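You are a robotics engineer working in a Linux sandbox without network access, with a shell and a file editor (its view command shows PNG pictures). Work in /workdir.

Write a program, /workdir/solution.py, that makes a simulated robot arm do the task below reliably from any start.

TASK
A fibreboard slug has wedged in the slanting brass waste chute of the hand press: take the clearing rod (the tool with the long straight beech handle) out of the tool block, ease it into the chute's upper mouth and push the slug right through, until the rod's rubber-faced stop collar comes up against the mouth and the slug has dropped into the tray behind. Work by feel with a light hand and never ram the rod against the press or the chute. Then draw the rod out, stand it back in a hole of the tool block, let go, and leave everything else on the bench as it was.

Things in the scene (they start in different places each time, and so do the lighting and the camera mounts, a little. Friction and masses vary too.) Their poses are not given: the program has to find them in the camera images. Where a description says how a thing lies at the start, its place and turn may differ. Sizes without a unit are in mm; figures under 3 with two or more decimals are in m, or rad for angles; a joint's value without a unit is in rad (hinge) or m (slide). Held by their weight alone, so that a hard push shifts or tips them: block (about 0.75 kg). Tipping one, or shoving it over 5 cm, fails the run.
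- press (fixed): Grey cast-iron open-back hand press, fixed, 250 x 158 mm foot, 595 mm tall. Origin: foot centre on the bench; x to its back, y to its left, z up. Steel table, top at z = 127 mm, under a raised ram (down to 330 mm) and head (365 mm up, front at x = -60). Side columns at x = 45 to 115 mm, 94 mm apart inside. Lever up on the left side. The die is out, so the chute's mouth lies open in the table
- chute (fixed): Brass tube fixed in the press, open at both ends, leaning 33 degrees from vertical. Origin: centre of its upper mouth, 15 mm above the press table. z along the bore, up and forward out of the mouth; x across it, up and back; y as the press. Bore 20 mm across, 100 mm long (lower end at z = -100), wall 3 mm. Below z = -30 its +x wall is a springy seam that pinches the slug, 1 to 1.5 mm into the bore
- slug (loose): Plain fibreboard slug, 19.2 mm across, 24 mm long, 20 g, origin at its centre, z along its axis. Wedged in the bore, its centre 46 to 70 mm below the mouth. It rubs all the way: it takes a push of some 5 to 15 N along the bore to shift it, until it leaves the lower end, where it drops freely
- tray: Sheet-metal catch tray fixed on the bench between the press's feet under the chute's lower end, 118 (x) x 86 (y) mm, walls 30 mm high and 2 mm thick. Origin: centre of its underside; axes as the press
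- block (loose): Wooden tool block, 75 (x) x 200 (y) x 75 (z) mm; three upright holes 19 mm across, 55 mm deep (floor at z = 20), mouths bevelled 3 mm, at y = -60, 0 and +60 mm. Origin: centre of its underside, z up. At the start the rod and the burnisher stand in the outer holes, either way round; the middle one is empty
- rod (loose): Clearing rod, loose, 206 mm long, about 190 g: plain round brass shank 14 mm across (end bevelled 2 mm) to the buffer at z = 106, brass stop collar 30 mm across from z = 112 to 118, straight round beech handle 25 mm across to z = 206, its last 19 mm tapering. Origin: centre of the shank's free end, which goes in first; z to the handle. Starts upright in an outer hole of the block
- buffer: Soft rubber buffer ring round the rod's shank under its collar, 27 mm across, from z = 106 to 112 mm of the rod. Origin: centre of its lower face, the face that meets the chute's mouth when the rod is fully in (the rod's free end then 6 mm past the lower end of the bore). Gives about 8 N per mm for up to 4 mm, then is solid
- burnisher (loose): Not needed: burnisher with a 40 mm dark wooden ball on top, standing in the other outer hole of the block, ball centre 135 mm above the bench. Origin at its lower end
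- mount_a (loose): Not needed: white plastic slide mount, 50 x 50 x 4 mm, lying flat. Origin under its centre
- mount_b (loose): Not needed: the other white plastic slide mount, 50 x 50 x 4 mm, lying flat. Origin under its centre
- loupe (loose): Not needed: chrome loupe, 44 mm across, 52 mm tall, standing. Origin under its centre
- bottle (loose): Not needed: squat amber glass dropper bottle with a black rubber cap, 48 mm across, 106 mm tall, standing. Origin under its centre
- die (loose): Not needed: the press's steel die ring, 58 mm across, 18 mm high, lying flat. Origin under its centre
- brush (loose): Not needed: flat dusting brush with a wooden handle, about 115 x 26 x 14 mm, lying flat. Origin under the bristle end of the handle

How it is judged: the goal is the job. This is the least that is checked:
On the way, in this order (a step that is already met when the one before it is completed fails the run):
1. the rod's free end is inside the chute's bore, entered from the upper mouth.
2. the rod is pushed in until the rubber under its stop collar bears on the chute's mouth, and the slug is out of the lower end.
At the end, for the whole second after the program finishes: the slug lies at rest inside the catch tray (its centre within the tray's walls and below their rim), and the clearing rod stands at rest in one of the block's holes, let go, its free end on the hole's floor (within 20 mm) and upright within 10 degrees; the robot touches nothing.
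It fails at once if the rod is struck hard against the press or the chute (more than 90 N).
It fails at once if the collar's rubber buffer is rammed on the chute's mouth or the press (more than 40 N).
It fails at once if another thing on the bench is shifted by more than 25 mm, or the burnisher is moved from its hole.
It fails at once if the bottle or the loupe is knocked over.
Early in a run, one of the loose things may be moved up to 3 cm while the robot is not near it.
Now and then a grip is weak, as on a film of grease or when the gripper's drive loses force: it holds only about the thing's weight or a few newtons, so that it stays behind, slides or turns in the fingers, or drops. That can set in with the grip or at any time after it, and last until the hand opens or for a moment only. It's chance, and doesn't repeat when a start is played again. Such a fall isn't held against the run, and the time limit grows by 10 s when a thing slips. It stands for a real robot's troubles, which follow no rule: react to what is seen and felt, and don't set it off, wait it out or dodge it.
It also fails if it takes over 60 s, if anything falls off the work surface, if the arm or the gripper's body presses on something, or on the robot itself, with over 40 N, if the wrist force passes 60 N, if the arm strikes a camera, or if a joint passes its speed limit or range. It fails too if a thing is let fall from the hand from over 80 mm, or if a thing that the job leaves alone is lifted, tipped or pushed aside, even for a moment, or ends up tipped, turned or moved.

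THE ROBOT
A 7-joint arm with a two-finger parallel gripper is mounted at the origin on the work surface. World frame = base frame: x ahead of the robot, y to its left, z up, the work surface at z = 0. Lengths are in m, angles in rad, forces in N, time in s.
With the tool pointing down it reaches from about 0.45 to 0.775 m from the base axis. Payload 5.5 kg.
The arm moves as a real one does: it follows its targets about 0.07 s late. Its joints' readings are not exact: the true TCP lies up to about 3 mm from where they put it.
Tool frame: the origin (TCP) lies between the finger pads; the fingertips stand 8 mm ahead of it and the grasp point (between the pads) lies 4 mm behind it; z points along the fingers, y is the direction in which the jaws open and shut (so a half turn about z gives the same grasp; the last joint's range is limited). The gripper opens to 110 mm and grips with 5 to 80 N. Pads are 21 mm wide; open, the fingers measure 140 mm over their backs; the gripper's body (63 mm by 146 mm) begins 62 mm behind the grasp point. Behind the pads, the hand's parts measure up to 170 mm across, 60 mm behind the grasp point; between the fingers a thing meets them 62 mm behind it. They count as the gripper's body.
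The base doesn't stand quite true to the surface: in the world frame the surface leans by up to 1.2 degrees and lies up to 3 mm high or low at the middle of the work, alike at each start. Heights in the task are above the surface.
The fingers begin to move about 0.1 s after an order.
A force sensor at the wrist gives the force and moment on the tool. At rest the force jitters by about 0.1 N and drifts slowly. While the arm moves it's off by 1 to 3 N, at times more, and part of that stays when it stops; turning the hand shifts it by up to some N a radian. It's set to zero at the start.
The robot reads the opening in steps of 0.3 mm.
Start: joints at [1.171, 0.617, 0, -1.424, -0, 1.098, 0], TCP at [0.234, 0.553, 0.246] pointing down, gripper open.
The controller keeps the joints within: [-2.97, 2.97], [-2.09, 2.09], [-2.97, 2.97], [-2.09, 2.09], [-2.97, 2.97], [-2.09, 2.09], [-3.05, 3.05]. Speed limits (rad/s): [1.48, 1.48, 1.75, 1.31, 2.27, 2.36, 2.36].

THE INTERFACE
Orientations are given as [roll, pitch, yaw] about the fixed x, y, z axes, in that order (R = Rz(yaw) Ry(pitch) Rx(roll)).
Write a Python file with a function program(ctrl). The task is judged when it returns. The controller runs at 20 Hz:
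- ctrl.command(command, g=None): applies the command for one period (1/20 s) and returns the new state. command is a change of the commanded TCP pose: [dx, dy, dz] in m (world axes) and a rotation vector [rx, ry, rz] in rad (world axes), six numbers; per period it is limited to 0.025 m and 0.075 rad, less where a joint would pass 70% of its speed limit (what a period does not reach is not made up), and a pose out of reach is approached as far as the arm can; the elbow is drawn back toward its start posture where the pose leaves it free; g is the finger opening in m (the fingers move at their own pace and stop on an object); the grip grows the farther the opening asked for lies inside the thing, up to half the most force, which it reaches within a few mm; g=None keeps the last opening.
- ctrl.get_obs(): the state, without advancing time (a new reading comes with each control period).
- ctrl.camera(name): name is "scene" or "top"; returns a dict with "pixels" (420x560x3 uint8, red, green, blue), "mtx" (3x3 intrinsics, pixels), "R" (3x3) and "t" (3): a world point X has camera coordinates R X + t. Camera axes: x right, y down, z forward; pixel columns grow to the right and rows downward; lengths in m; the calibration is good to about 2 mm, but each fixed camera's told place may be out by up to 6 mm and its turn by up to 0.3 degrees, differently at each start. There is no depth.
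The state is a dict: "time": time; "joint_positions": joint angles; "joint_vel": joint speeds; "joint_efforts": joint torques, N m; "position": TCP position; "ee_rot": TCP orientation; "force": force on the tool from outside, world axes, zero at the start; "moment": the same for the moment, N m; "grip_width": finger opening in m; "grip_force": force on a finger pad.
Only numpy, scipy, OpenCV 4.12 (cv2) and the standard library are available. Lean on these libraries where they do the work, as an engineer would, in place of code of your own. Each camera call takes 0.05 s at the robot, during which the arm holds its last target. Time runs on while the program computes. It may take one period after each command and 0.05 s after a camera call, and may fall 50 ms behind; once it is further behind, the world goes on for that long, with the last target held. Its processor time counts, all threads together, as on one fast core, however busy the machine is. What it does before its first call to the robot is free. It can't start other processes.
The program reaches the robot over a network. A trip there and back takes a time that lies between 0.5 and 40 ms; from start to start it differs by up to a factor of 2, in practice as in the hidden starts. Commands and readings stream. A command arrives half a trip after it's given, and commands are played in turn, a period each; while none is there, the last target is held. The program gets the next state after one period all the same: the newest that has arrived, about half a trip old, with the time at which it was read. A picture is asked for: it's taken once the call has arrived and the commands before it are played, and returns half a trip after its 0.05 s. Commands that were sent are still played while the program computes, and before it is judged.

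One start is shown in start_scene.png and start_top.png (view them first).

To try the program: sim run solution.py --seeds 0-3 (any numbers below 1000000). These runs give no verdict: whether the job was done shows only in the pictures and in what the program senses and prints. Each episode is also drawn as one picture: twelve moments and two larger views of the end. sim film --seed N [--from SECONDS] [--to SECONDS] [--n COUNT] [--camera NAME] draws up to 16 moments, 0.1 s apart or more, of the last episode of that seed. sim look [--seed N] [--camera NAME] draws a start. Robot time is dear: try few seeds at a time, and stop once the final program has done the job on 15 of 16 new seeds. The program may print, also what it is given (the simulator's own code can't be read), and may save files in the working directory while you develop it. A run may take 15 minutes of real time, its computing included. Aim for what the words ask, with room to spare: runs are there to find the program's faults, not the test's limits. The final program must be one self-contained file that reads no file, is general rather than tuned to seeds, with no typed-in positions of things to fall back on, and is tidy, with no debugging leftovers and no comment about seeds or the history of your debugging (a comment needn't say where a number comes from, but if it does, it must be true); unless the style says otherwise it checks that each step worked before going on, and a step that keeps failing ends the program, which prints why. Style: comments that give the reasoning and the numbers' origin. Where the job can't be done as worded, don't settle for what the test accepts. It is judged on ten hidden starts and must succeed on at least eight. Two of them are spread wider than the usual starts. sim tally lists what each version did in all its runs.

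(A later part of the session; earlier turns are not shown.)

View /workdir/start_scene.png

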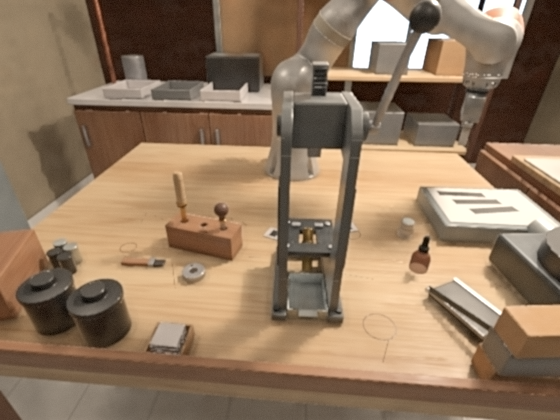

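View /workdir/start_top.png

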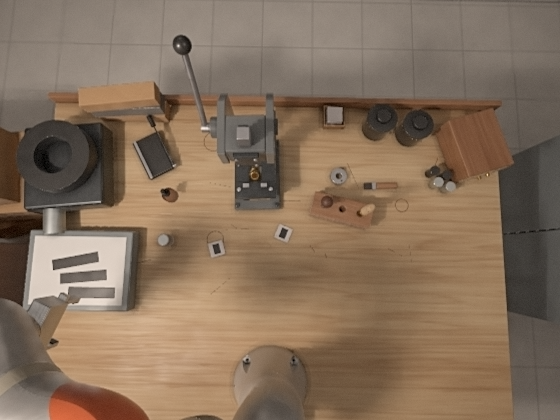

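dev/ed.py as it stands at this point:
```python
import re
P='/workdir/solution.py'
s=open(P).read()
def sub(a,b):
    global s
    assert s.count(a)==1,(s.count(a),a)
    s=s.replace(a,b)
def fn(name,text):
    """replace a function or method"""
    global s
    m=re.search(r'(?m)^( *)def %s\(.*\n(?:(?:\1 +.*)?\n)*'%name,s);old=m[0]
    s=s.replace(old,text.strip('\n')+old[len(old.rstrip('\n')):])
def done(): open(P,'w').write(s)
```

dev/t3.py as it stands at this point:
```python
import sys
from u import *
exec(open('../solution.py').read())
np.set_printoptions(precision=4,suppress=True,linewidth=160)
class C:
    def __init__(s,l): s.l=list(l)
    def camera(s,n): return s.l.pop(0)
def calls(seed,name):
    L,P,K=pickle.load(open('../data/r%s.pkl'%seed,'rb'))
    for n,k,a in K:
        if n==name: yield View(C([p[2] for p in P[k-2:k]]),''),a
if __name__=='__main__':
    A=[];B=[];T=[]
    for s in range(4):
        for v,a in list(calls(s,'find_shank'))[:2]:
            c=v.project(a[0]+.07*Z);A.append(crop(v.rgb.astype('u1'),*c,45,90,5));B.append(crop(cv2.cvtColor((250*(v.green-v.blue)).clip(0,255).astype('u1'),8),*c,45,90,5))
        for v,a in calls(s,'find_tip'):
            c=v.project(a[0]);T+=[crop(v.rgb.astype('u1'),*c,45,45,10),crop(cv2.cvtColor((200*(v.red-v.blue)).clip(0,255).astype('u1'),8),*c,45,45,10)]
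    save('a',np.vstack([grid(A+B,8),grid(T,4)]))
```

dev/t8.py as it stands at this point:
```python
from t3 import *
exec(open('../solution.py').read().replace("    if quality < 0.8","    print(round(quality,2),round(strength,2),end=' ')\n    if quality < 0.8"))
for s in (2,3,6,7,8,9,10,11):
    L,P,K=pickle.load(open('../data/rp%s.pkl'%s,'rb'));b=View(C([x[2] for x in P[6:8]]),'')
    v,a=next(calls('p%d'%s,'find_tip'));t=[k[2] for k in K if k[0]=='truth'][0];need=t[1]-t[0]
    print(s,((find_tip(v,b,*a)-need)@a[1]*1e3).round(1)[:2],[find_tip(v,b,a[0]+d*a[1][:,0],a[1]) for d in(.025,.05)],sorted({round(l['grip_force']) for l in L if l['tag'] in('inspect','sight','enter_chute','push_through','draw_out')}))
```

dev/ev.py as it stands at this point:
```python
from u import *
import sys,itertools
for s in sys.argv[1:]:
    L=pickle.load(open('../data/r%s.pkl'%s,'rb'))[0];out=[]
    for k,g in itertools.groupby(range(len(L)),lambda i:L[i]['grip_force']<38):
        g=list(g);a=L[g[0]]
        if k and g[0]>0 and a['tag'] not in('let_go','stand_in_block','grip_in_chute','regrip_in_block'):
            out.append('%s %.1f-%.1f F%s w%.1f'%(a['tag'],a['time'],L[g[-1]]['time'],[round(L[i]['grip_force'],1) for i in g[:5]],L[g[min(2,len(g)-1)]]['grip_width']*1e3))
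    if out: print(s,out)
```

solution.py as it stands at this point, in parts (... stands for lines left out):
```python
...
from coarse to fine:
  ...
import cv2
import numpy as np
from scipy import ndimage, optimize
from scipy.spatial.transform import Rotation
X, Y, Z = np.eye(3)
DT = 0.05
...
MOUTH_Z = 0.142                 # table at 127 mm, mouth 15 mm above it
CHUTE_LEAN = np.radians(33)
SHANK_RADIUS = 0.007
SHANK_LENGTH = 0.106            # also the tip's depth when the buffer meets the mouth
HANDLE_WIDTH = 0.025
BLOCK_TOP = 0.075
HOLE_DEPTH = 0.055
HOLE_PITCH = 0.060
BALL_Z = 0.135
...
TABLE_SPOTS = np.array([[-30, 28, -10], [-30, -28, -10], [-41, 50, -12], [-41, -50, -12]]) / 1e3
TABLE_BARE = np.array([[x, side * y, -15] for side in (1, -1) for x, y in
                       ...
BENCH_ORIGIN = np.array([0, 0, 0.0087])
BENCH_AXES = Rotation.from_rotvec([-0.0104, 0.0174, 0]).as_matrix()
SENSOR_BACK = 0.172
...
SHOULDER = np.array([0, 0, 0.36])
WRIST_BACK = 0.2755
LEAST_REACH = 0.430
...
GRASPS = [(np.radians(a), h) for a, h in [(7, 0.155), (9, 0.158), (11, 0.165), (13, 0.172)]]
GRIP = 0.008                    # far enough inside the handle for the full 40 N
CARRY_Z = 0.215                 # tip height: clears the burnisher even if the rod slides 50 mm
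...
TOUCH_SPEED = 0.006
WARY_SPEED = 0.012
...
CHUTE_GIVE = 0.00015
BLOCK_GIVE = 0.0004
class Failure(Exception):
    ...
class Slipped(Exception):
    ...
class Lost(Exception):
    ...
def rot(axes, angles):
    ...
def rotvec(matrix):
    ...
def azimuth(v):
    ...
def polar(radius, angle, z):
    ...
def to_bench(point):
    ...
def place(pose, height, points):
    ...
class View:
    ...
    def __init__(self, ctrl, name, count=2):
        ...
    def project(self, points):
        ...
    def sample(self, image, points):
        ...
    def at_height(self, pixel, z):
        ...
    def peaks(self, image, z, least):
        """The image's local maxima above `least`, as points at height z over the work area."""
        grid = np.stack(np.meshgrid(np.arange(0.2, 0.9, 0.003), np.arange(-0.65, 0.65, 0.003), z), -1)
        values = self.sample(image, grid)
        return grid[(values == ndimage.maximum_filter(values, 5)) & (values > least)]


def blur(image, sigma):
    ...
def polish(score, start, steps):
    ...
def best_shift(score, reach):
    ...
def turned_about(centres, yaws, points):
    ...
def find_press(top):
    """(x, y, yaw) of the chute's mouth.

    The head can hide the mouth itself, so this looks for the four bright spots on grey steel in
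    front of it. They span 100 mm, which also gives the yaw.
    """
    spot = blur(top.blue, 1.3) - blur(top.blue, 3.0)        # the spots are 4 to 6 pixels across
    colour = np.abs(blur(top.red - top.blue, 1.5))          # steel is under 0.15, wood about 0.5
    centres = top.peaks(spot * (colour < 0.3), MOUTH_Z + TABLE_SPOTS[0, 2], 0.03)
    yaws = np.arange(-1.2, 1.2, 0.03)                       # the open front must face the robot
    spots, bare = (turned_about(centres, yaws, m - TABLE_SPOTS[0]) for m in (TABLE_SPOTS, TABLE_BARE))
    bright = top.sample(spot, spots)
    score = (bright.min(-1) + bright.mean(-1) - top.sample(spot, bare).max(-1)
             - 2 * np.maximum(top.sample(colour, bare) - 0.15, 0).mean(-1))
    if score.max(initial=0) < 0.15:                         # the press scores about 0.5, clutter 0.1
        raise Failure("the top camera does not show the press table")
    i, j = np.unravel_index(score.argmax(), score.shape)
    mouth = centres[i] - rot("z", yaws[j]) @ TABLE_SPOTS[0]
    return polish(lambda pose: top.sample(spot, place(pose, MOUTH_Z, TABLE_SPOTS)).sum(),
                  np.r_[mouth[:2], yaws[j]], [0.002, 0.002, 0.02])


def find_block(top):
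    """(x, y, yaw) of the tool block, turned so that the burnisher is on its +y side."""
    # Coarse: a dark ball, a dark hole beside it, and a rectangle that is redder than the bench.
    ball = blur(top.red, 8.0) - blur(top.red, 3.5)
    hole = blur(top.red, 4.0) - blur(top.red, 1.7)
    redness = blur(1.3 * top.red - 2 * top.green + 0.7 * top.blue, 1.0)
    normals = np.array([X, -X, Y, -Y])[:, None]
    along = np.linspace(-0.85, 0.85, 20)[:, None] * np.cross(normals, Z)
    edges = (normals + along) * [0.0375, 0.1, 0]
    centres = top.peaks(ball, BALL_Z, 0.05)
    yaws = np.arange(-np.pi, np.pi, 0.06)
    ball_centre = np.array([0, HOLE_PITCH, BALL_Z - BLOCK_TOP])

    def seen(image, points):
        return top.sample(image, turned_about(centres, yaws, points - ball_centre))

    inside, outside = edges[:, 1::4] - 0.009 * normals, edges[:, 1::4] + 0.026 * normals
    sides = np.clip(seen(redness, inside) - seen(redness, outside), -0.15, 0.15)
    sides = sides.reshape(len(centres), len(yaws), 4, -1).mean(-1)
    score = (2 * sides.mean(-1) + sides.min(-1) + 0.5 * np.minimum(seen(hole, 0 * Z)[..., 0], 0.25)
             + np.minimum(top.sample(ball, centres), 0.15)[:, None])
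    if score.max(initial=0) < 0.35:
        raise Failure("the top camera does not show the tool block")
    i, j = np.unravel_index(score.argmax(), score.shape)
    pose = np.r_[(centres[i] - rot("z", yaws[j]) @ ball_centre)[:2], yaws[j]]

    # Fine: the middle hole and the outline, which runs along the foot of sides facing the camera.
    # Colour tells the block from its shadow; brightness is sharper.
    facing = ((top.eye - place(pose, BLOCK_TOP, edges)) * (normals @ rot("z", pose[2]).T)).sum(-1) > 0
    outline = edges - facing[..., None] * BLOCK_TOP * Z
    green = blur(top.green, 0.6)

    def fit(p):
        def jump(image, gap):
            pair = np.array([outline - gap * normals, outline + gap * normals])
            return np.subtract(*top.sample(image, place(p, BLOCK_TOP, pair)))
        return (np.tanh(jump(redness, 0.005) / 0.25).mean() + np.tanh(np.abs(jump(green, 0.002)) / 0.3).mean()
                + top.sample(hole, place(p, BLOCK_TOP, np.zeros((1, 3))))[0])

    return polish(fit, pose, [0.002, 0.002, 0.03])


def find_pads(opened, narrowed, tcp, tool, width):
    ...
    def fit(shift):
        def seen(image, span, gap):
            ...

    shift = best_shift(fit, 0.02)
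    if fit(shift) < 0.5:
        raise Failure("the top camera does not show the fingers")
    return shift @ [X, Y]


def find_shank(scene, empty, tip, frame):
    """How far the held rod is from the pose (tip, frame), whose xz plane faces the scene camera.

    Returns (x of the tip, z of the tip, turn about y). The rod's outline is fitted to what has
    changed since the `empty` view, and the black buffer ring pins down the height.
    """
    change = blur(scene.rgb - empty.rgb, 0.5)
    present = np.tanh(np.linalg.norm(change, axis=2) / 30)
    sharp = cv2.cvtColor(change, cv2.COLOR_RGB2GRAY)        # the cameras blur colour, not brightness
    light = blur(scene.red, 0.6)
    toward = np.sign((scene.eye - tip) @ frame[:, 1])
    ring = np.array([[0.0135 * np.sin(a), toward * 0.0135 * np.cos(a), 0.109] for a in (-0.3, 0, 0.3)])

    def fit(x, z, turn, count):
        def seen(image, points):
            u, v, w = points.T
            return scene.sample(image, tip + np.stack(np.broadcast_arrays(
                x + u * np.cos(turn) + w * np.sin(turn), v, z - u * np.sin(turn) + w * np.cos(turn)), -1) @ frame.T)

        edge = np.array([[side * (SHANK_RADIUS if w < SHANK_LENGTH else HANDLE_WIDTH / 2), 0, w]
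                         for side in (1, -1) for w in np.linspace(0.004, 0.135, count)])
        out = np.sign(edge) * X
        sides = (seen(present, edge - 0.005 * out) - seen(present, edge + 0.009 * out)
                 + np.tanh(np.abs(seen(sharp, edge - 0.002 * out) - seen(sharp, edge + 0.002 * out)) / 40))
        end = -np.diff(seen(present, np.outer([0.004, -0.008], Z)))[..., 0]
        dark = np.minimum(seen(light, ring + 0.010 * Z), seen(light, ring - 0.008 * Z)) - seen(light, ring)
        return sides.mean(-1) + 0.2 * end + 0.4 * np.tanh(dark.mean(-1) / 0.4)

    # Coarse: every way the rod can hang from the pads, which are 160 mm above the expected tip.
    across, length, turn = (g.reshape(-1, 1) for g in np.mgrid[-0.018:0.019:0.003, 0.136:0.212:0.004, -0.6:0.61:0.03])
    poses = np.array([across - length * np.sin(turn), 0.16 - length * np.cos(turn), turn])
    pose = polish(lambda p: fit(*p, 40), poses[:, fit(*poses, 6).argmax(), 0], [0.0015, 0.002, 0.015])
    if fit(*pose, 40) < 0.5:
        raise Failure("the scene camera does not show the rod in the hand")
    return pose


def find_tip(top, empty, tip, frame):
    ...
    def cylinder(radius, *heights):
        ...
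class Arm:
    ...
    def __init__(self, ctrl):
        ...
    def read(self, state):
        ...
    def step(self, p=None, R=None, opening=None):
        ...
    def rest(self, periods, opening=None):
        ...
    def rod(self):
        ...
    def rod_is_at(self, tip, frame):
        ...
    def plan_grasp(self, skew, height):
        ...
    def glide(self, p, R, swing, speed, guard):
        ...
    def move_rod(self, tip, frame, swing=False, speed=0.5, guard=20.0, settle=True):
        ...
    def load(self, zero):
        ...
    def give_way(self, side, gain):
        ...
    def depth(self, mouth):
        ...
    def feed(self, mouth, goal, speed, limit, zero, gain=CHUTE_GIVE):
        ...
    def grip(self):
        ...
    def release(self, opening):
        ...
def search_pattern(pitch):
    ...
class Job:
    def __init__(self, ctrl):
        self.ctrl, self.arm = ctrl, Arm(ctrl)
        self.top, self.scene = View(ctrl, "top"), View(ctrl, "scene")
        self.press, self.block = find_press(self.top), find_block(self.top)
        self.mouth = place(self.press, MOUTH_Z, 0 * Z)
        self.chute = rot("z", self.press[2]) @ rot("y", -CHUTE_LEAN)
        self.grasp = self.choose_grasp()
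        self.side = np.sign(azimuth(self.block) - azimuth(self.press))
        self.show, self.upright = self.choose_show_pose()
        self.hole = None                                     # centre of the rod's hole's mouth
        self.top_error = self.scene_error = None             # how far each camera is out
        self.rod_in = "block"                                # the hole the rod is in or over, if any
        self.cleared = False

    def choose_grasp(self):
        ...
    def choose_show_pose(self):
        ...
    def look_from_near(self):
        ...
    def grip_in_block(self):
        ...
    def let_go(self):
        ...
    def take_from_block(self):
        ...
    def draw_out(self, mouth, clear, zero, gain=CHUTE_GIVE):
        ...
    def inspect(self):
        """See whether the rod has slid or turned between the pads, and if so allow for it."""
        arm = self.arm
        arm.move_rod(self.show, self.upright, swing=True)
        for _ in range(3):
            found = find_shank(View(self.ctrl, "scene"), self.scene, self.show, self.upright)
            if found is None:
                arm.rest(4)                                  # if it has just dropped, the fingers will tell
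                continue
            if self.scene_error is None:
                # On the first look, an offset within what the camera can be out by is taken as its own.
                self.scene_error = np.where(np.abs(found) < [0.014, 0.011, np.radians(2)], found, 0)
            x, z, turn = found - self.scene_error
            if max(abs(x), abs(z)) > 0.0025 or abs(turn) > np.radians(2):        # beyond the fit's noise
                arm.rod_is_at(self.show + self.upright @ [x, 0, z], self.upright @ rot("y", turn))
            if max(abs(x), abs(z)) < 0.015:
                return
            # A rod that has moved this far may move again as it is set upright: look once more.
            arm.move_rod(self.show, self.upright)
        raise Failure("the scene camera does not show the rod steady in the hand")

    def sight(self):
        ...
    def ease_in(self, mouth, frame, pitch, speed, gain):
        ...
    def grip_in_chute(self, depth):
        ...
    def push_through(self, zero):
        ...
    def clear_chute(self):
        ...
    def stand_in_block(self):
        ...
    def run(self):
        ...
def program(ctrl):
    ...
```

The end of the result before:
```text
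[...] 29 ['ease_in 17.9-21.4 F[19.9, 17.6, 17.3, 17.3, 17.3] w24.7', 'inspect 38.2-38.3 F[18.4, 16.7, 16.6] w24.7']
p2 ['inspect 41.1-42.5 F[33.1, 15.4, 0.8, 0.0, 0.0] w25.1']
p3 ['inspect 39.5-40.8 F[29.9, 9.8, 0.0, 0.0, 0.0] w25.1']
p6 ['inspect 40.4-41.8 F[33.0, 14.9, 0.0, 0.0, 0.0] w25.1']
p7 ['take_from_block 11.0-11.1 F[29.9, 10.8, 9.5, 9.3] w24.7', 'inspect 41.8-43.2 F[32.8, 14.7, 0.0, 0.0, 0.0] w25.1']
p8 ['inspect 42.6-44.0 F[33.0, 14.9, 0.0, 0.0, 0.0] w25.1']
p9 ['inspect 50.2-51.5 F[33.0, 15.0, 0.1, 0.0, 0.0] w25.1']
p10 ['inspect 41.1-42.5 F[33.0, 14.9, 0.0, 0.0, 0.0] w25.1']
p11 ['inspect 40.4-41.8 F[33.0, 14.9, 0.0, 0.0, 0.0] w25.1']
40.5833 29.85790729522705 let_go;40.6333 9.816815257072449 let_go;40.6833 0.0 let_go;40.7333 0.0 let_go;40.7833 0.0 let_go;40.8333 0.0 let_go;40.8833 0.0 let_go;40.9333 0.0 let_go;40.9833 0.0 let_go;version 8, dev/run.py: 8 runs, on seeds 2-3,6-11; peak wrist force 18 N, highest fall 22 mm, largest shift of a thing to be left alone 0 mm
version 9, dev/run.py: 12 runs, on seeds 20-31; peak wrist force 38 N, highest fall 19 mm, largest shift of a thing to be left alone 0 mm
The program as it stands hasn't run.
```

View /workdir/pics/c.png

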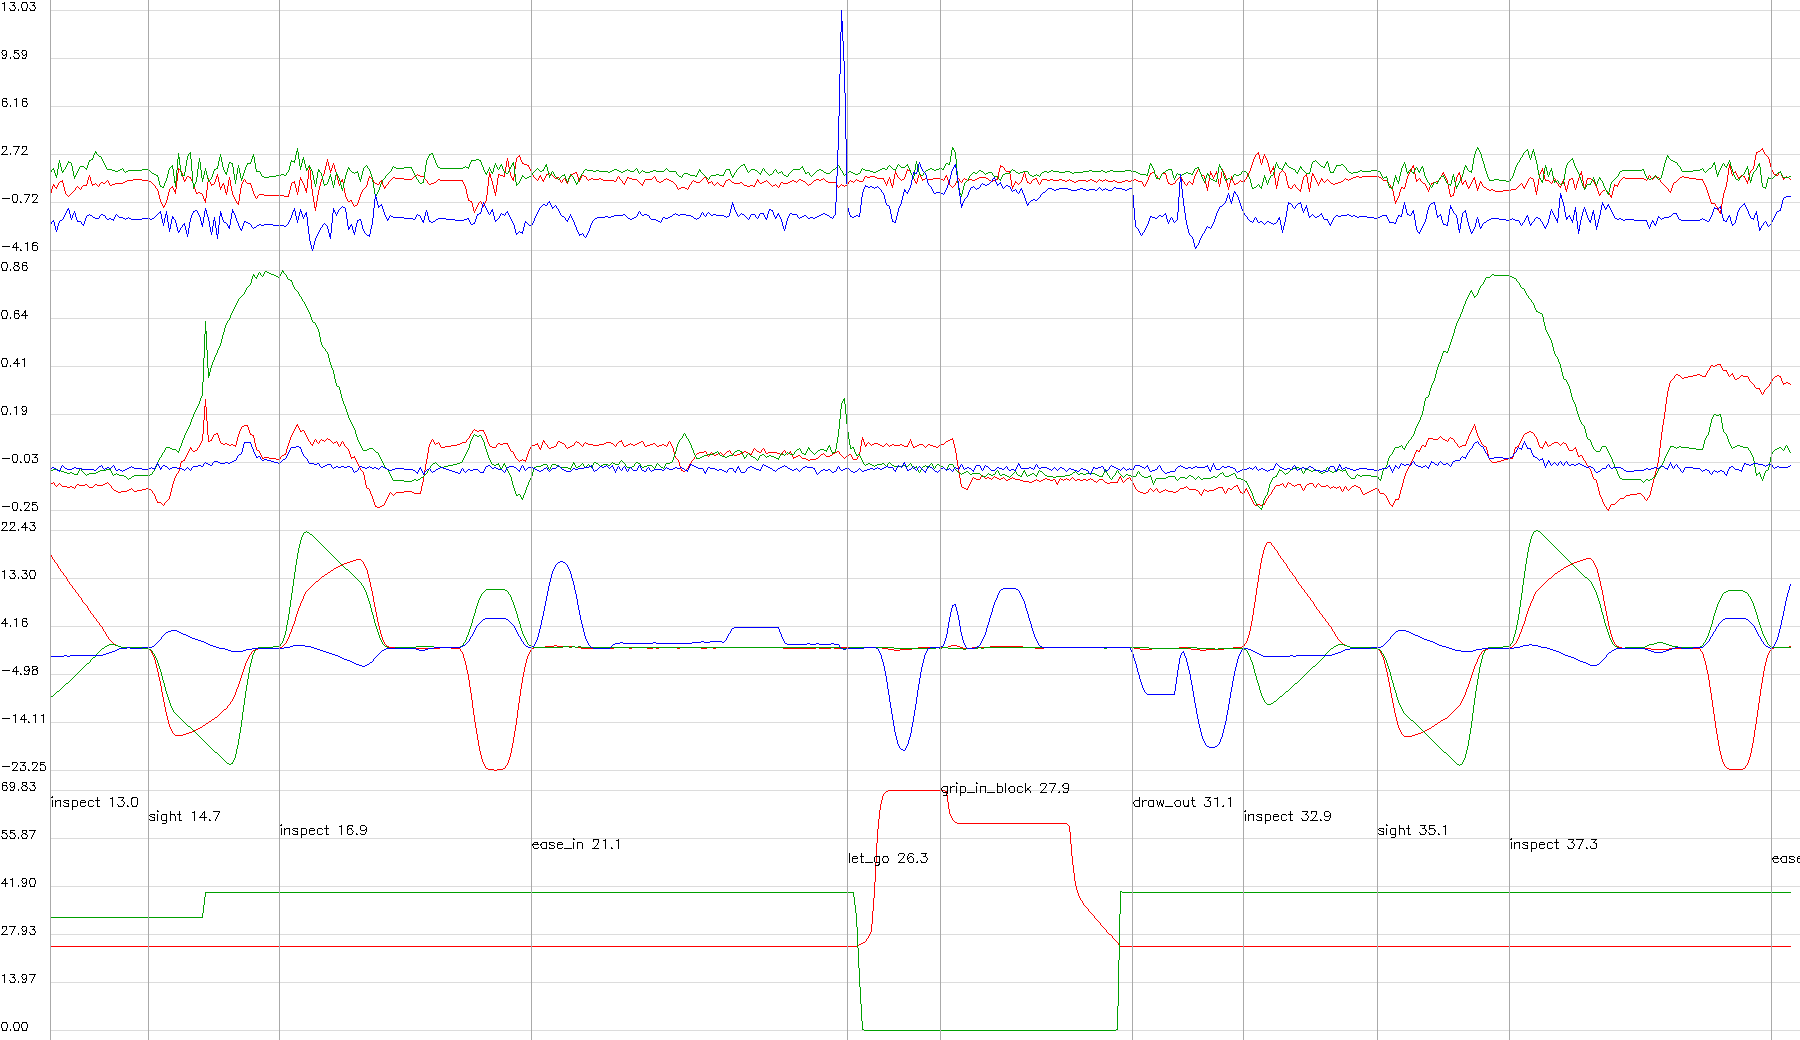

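```bash
cd /workdir/dev; python3 - <<'E'
from ed import *
fn('find_block','''
def find_block(top):
    """(x, y, yaw) of the tool block, turned so that the burnisher is on its +y side.

    Its edges are lost among shadows, so it is found by two dark discs 60 mm apart, the burnisher's
    ball and the empty middle hole, on wood that is redder than the bench.
    """
    light = blur(top.red, 0.6)
    redness = blur(1.3 * top.red - 2 * top.green + 0.7 * top.blue, 1.0)
    ball = np.array([0, HOLE_PITCH, BALL_Z - BLOCK_TOP])
    circle = np.array([polar(1, a, 0) for a in np.arange(20) * np.pi / 10])
    flanks = np.array([[side, y, 0] for side in (1, -1) for y in np.linspace(-0.08, 0.08, 5)])

    def discs(seen, gap):
        """For the ball and for the hole, how much of the way round it is darker inside: -1 to 1."""
        return [np.tanh((seen(light, centre + (radius + gap) * circle)
                         - seen(light, centre + (radius - gap) * circle)) / contrast).mean(-1)
                for centre, radius, contrast in [(ball, 0.020, 0.3), (0, 0.0105, 0.5)]]

    centres = top.peaks(blur(top.red, 4.0) - blur(top.red, 1.7), BLOCK_TOP, 0.08)
    yaws = np.arange(-np.pi, np.pi, 0.06)

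    def seen(image, points):
        return top.sample(image, turned_about(centres, yaws, points))

    redder = seen(redness, flanks * [0.028, 1, 1]) - seen(redness, flanks * [0.06, 1, 1])
    score = np.minimum(*discs(seen, 0.005)) + 0.5 * np.tanh(redder / 0.1).mean(-1)
    if score.max(initial=0) < 0.7:
        raise Failure("the top camera does not show the tool block")
    i, j = np.unravel_index(score.argmax(), score.shape)
    return polish(lambda pose: sum(discs(lambda image, p: top.sample(image, place(pose, BLOCK_TOP, p)), 0.0025)),
                  np.r_[centres[i, :2], yaws[j]], [0.0015, 0.0015, 0.03])
''')
sub("np.arange(0.2, 0.9, 0.003)","np.arange(0.2, 0.8, 0.003)")
done()
E
cat > t9.py <<'E'
from t3 import *
import time
exec(open('../solution.py').read().replace("    if score.max(initial=0) <","    print(np.sort(score.max(1))[::-1][:3].round(2),end=' ')\n    if score.max(initial=0) <"))
A=[]
for s in list(range(16))+list(range(20,32)):
    if s<16: d=load(s);V=[View(C([d[k]]),'',1) for k in('top','top2')]
    else: P=pickle.load(open('../data/rq%d.pkl'%s,'rb'))[1];V=[View(C([p[2] for p in P[k:k+2]]),'') for k in(0,6)]
    find_press(V[0]);t=time.process_time();b0,b=[find_block(v) for v in V];v=V[1]
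    print(s,b,((place(b,0,-.06*Y)-place(b0,0,-.06*Y))*1e3).round(1)[:2],round(time.process_time()-t,2))
    c=v.project(place(b,.11,0*Z));k=5;im=crop(v.rgb.astype('u1'),*c,90,45,k)
    for x in [[.0375,.1,.075],[-.0375,.1,.075],[-.0375,-.1,.075],[.0375,-.1,.075],[0,0,.075],[0,.06,.135],[0,-.06,.075],[0,-.06,.226]]: cv2.circle(im,((v.project(place(b,0,np.array(x,float)))-c+[45,22.5])*k).round().astype(int).tolist(),2,(0,255,0))
    A.append(im)
save('a',grid(A,4))
S=[]
for s in 'q20 q24 q26 q27 q28 q31 p6 p7 p9'.split():
    e=View(C([p[2] for p in pickle.load(open('../data/r%s.pkl'%s,'rb'))[1][2:4]]),'')
    for v,a in list(calls(s,'find_shank'))[:2]:
        c=v.project(a[0]+.08*Z);d=v.rgb-e.rgb
        S.append(np.vstack([crop(x.clip(0,255).astype('u1'),*c,20,80,5) for x in(v.rgb,128+2*d,np.dstack([128+3*(d[...,1]-d[...,2])]*3))]))
save('b',grid(S,18))
E
python3 t9.py
```

View /workdir/pics/a.png

View /workdir/pics/b.png

```text
[0.64 0.24 0.13] [1.12 0.67 0.6 ] [1.11 0.61 0.56] 0 [ 0.5072 -0.4066 -0.2749] [-0.5  0.1] 0.84
[0.5  0.12 0.08] [1.18 0.6  0.59] [1.18 0.59 0.59] 1 [ 0.4203 -0.3604  3.1335] [0.1 0.3] 0.7
[0.7  0.17 0.15] [1.02 0.68 0.64] [1.01 0.67 0.65] 2 [ 0.4179 -0.3415 -3.0624] [0.2 0. ] 0.88
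[0.62 0.14 0.14] [1.12 0.73 0.63] [1.09 0.71 0.65] 3 [ 0.4545 -0.2115  0.3745] [ 0.1 -0. ] 0.86
[0.58 0.12 0.11] [1.15 0.6  0.59] [1.15 0.62 0.6 ] 4 [ 0.4657 -0.2512  3.0621] [-0. -0.] 0.79
[0.61 0.23 0.22] [1.25 0.71 0.63] [1.25 0.69 0.65] 5 [ 0.4214 -0.1982  0.2691] [-0.2 -0.1] 0.84
[0.55 0.16 0.07] [1.05 0.6  0.58] [1.05 0.58 0.58] 6 [ 0.4585 -0.1461  0.2071] [ 0.1 -0. ] 0.74
[0.61 0.19 0.11] [1.18 0.7  0.62] [1.19 0.69 0.61] 7 [ 0.5164 -0.3751  0.0819] [-0.  -0.2] 0.91
[0.81 0.14 0.11] [1.07 0.61 0.58] [1.07 0.61 0.59] 8 [ 0.3615 -0.3515  3.1016] [-0. -0.] 0.86
[0.65 0.16 0.13] [1.   0.64 0.6 ] [1.   0.65 0.64] 9 [ 0.5245 -0.2365 -2.918 ] [-0.1 -0. ] 0.73
[0.5  0.12 0.11] [1.11 0.59 0.57] [1.12 0.59 0.58] 10 [ 0.5207 -0.247   0.3433] [0.  0.2] 0.68
[0.68 0.04 0.04] [1.04 0.61 0.6 ] [1.03 0.62 0.61] 11 [ 0.4239 -0.4238  0.1977] [-0.1  0. ] 0.74
[0.73 0.2  0.1 ] [1.16 0.79 0.79] [1.16 0.79 0.78] 12 [ 0.4471 -0.2629 -0.0432] [0. 0.] 0.84
[0.44 0.31 0.12] [0.96 0.58 0.56] [0.96 0.58 0.56] 13 [ 0.4078 -0.212   3.081 ] [0.3 0. ] 0.69
[0.61 0.11 0.07] [1.23 0.64 0.6 ] [1.23 0.63 0.61] 14 [ 0.4653 -0.2622 -3.1512] [0.1 0.2] 0.84
[0.52 0.09 0.08] [1.18 0.61 0.61] [1.19 0.6  0.6 ] 15 [ 0.4034 -0.3208  0.3311] [0.1 0.1] 0.73
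[0.72 0.19 0.08] [1.01 0.6  0.58] [1.01 0.58 0.54] 20 [ 0.441  -0.3726 -2.8578] [-0.4 -0.1] 0.84
[0.34 0.11 0.05] [1.19 0.58 0.55] [1.2  0.59 0.56] 21 [ 0.5069 -0.2191 -3.0132] [0. 0.] 0.83
[0.57 0.19 0.18] [1.18 0.68 0.63] [1.18 0.69 0.63] 22 [ 0.4845 -0.3728 -2.942 ] [0.5 0.2] 0.88
[0.58 0.16 0.11] [1.27 0.69 0.63] [1.28 0.7  0.63] 23 [ 0.5153 -0.3793 -0.0781] [-0.2  0. ] 0.84
[0.59 0.23 0.19] [1.1  0.69 0.67] [1.1  0.69 0.67] 24 [ 0.569  -0.3881 -3.0497] [0. 0.] 0.9
[0.55 0.16 0.07] [1.01 0.57 0.53] [1.03 0.63 0.52] 25 [ 0.4133 -0.273  -3.1282] [-0.  0.] 0.79
[0.48 0.14 0.09] [1.14 0.63 0.6 ] [1.16 0.59 0.58] 26 [ 0.495  -0.2252 -0.2167] [ 1.1 -0.8] 0.82
[0.66 0.18 0.17] [1.27 0.66 0.62] [1.27 0.65 0.64] 27 [ 0.424  -0.2762 -0.0904] [ 0.5 -0.1] 0.89
[0.37 0.11 0.1 ] [1.27 0.65 0.62] [1.28 0.65 0.62] 28 [ 0.5297 -0.2152  2.9925] [ 0.2 -0. ] 0.77
[0.53 0.15 0.13] [1.02 0.63 0.62] [1.02 0.63 0.62] 29 [ 0.447  -0.3466  2.8954] [ 1.  -0.5] 0.94
[0.7  0.11 0.11] [1.31 0.94 0.92] [1.32 0.96 0.88] 30 [ 0.5409 -0.3375 -2.9247] [-0.4 -0.4] 0.77
[0.57 0.15 0.13] [1.28 0.66 0.63] [1.24 0.65 0.62] 31 [ 0.5636 -0.2204 -0.3081] [ 2.6 -0.4] 0.68
```

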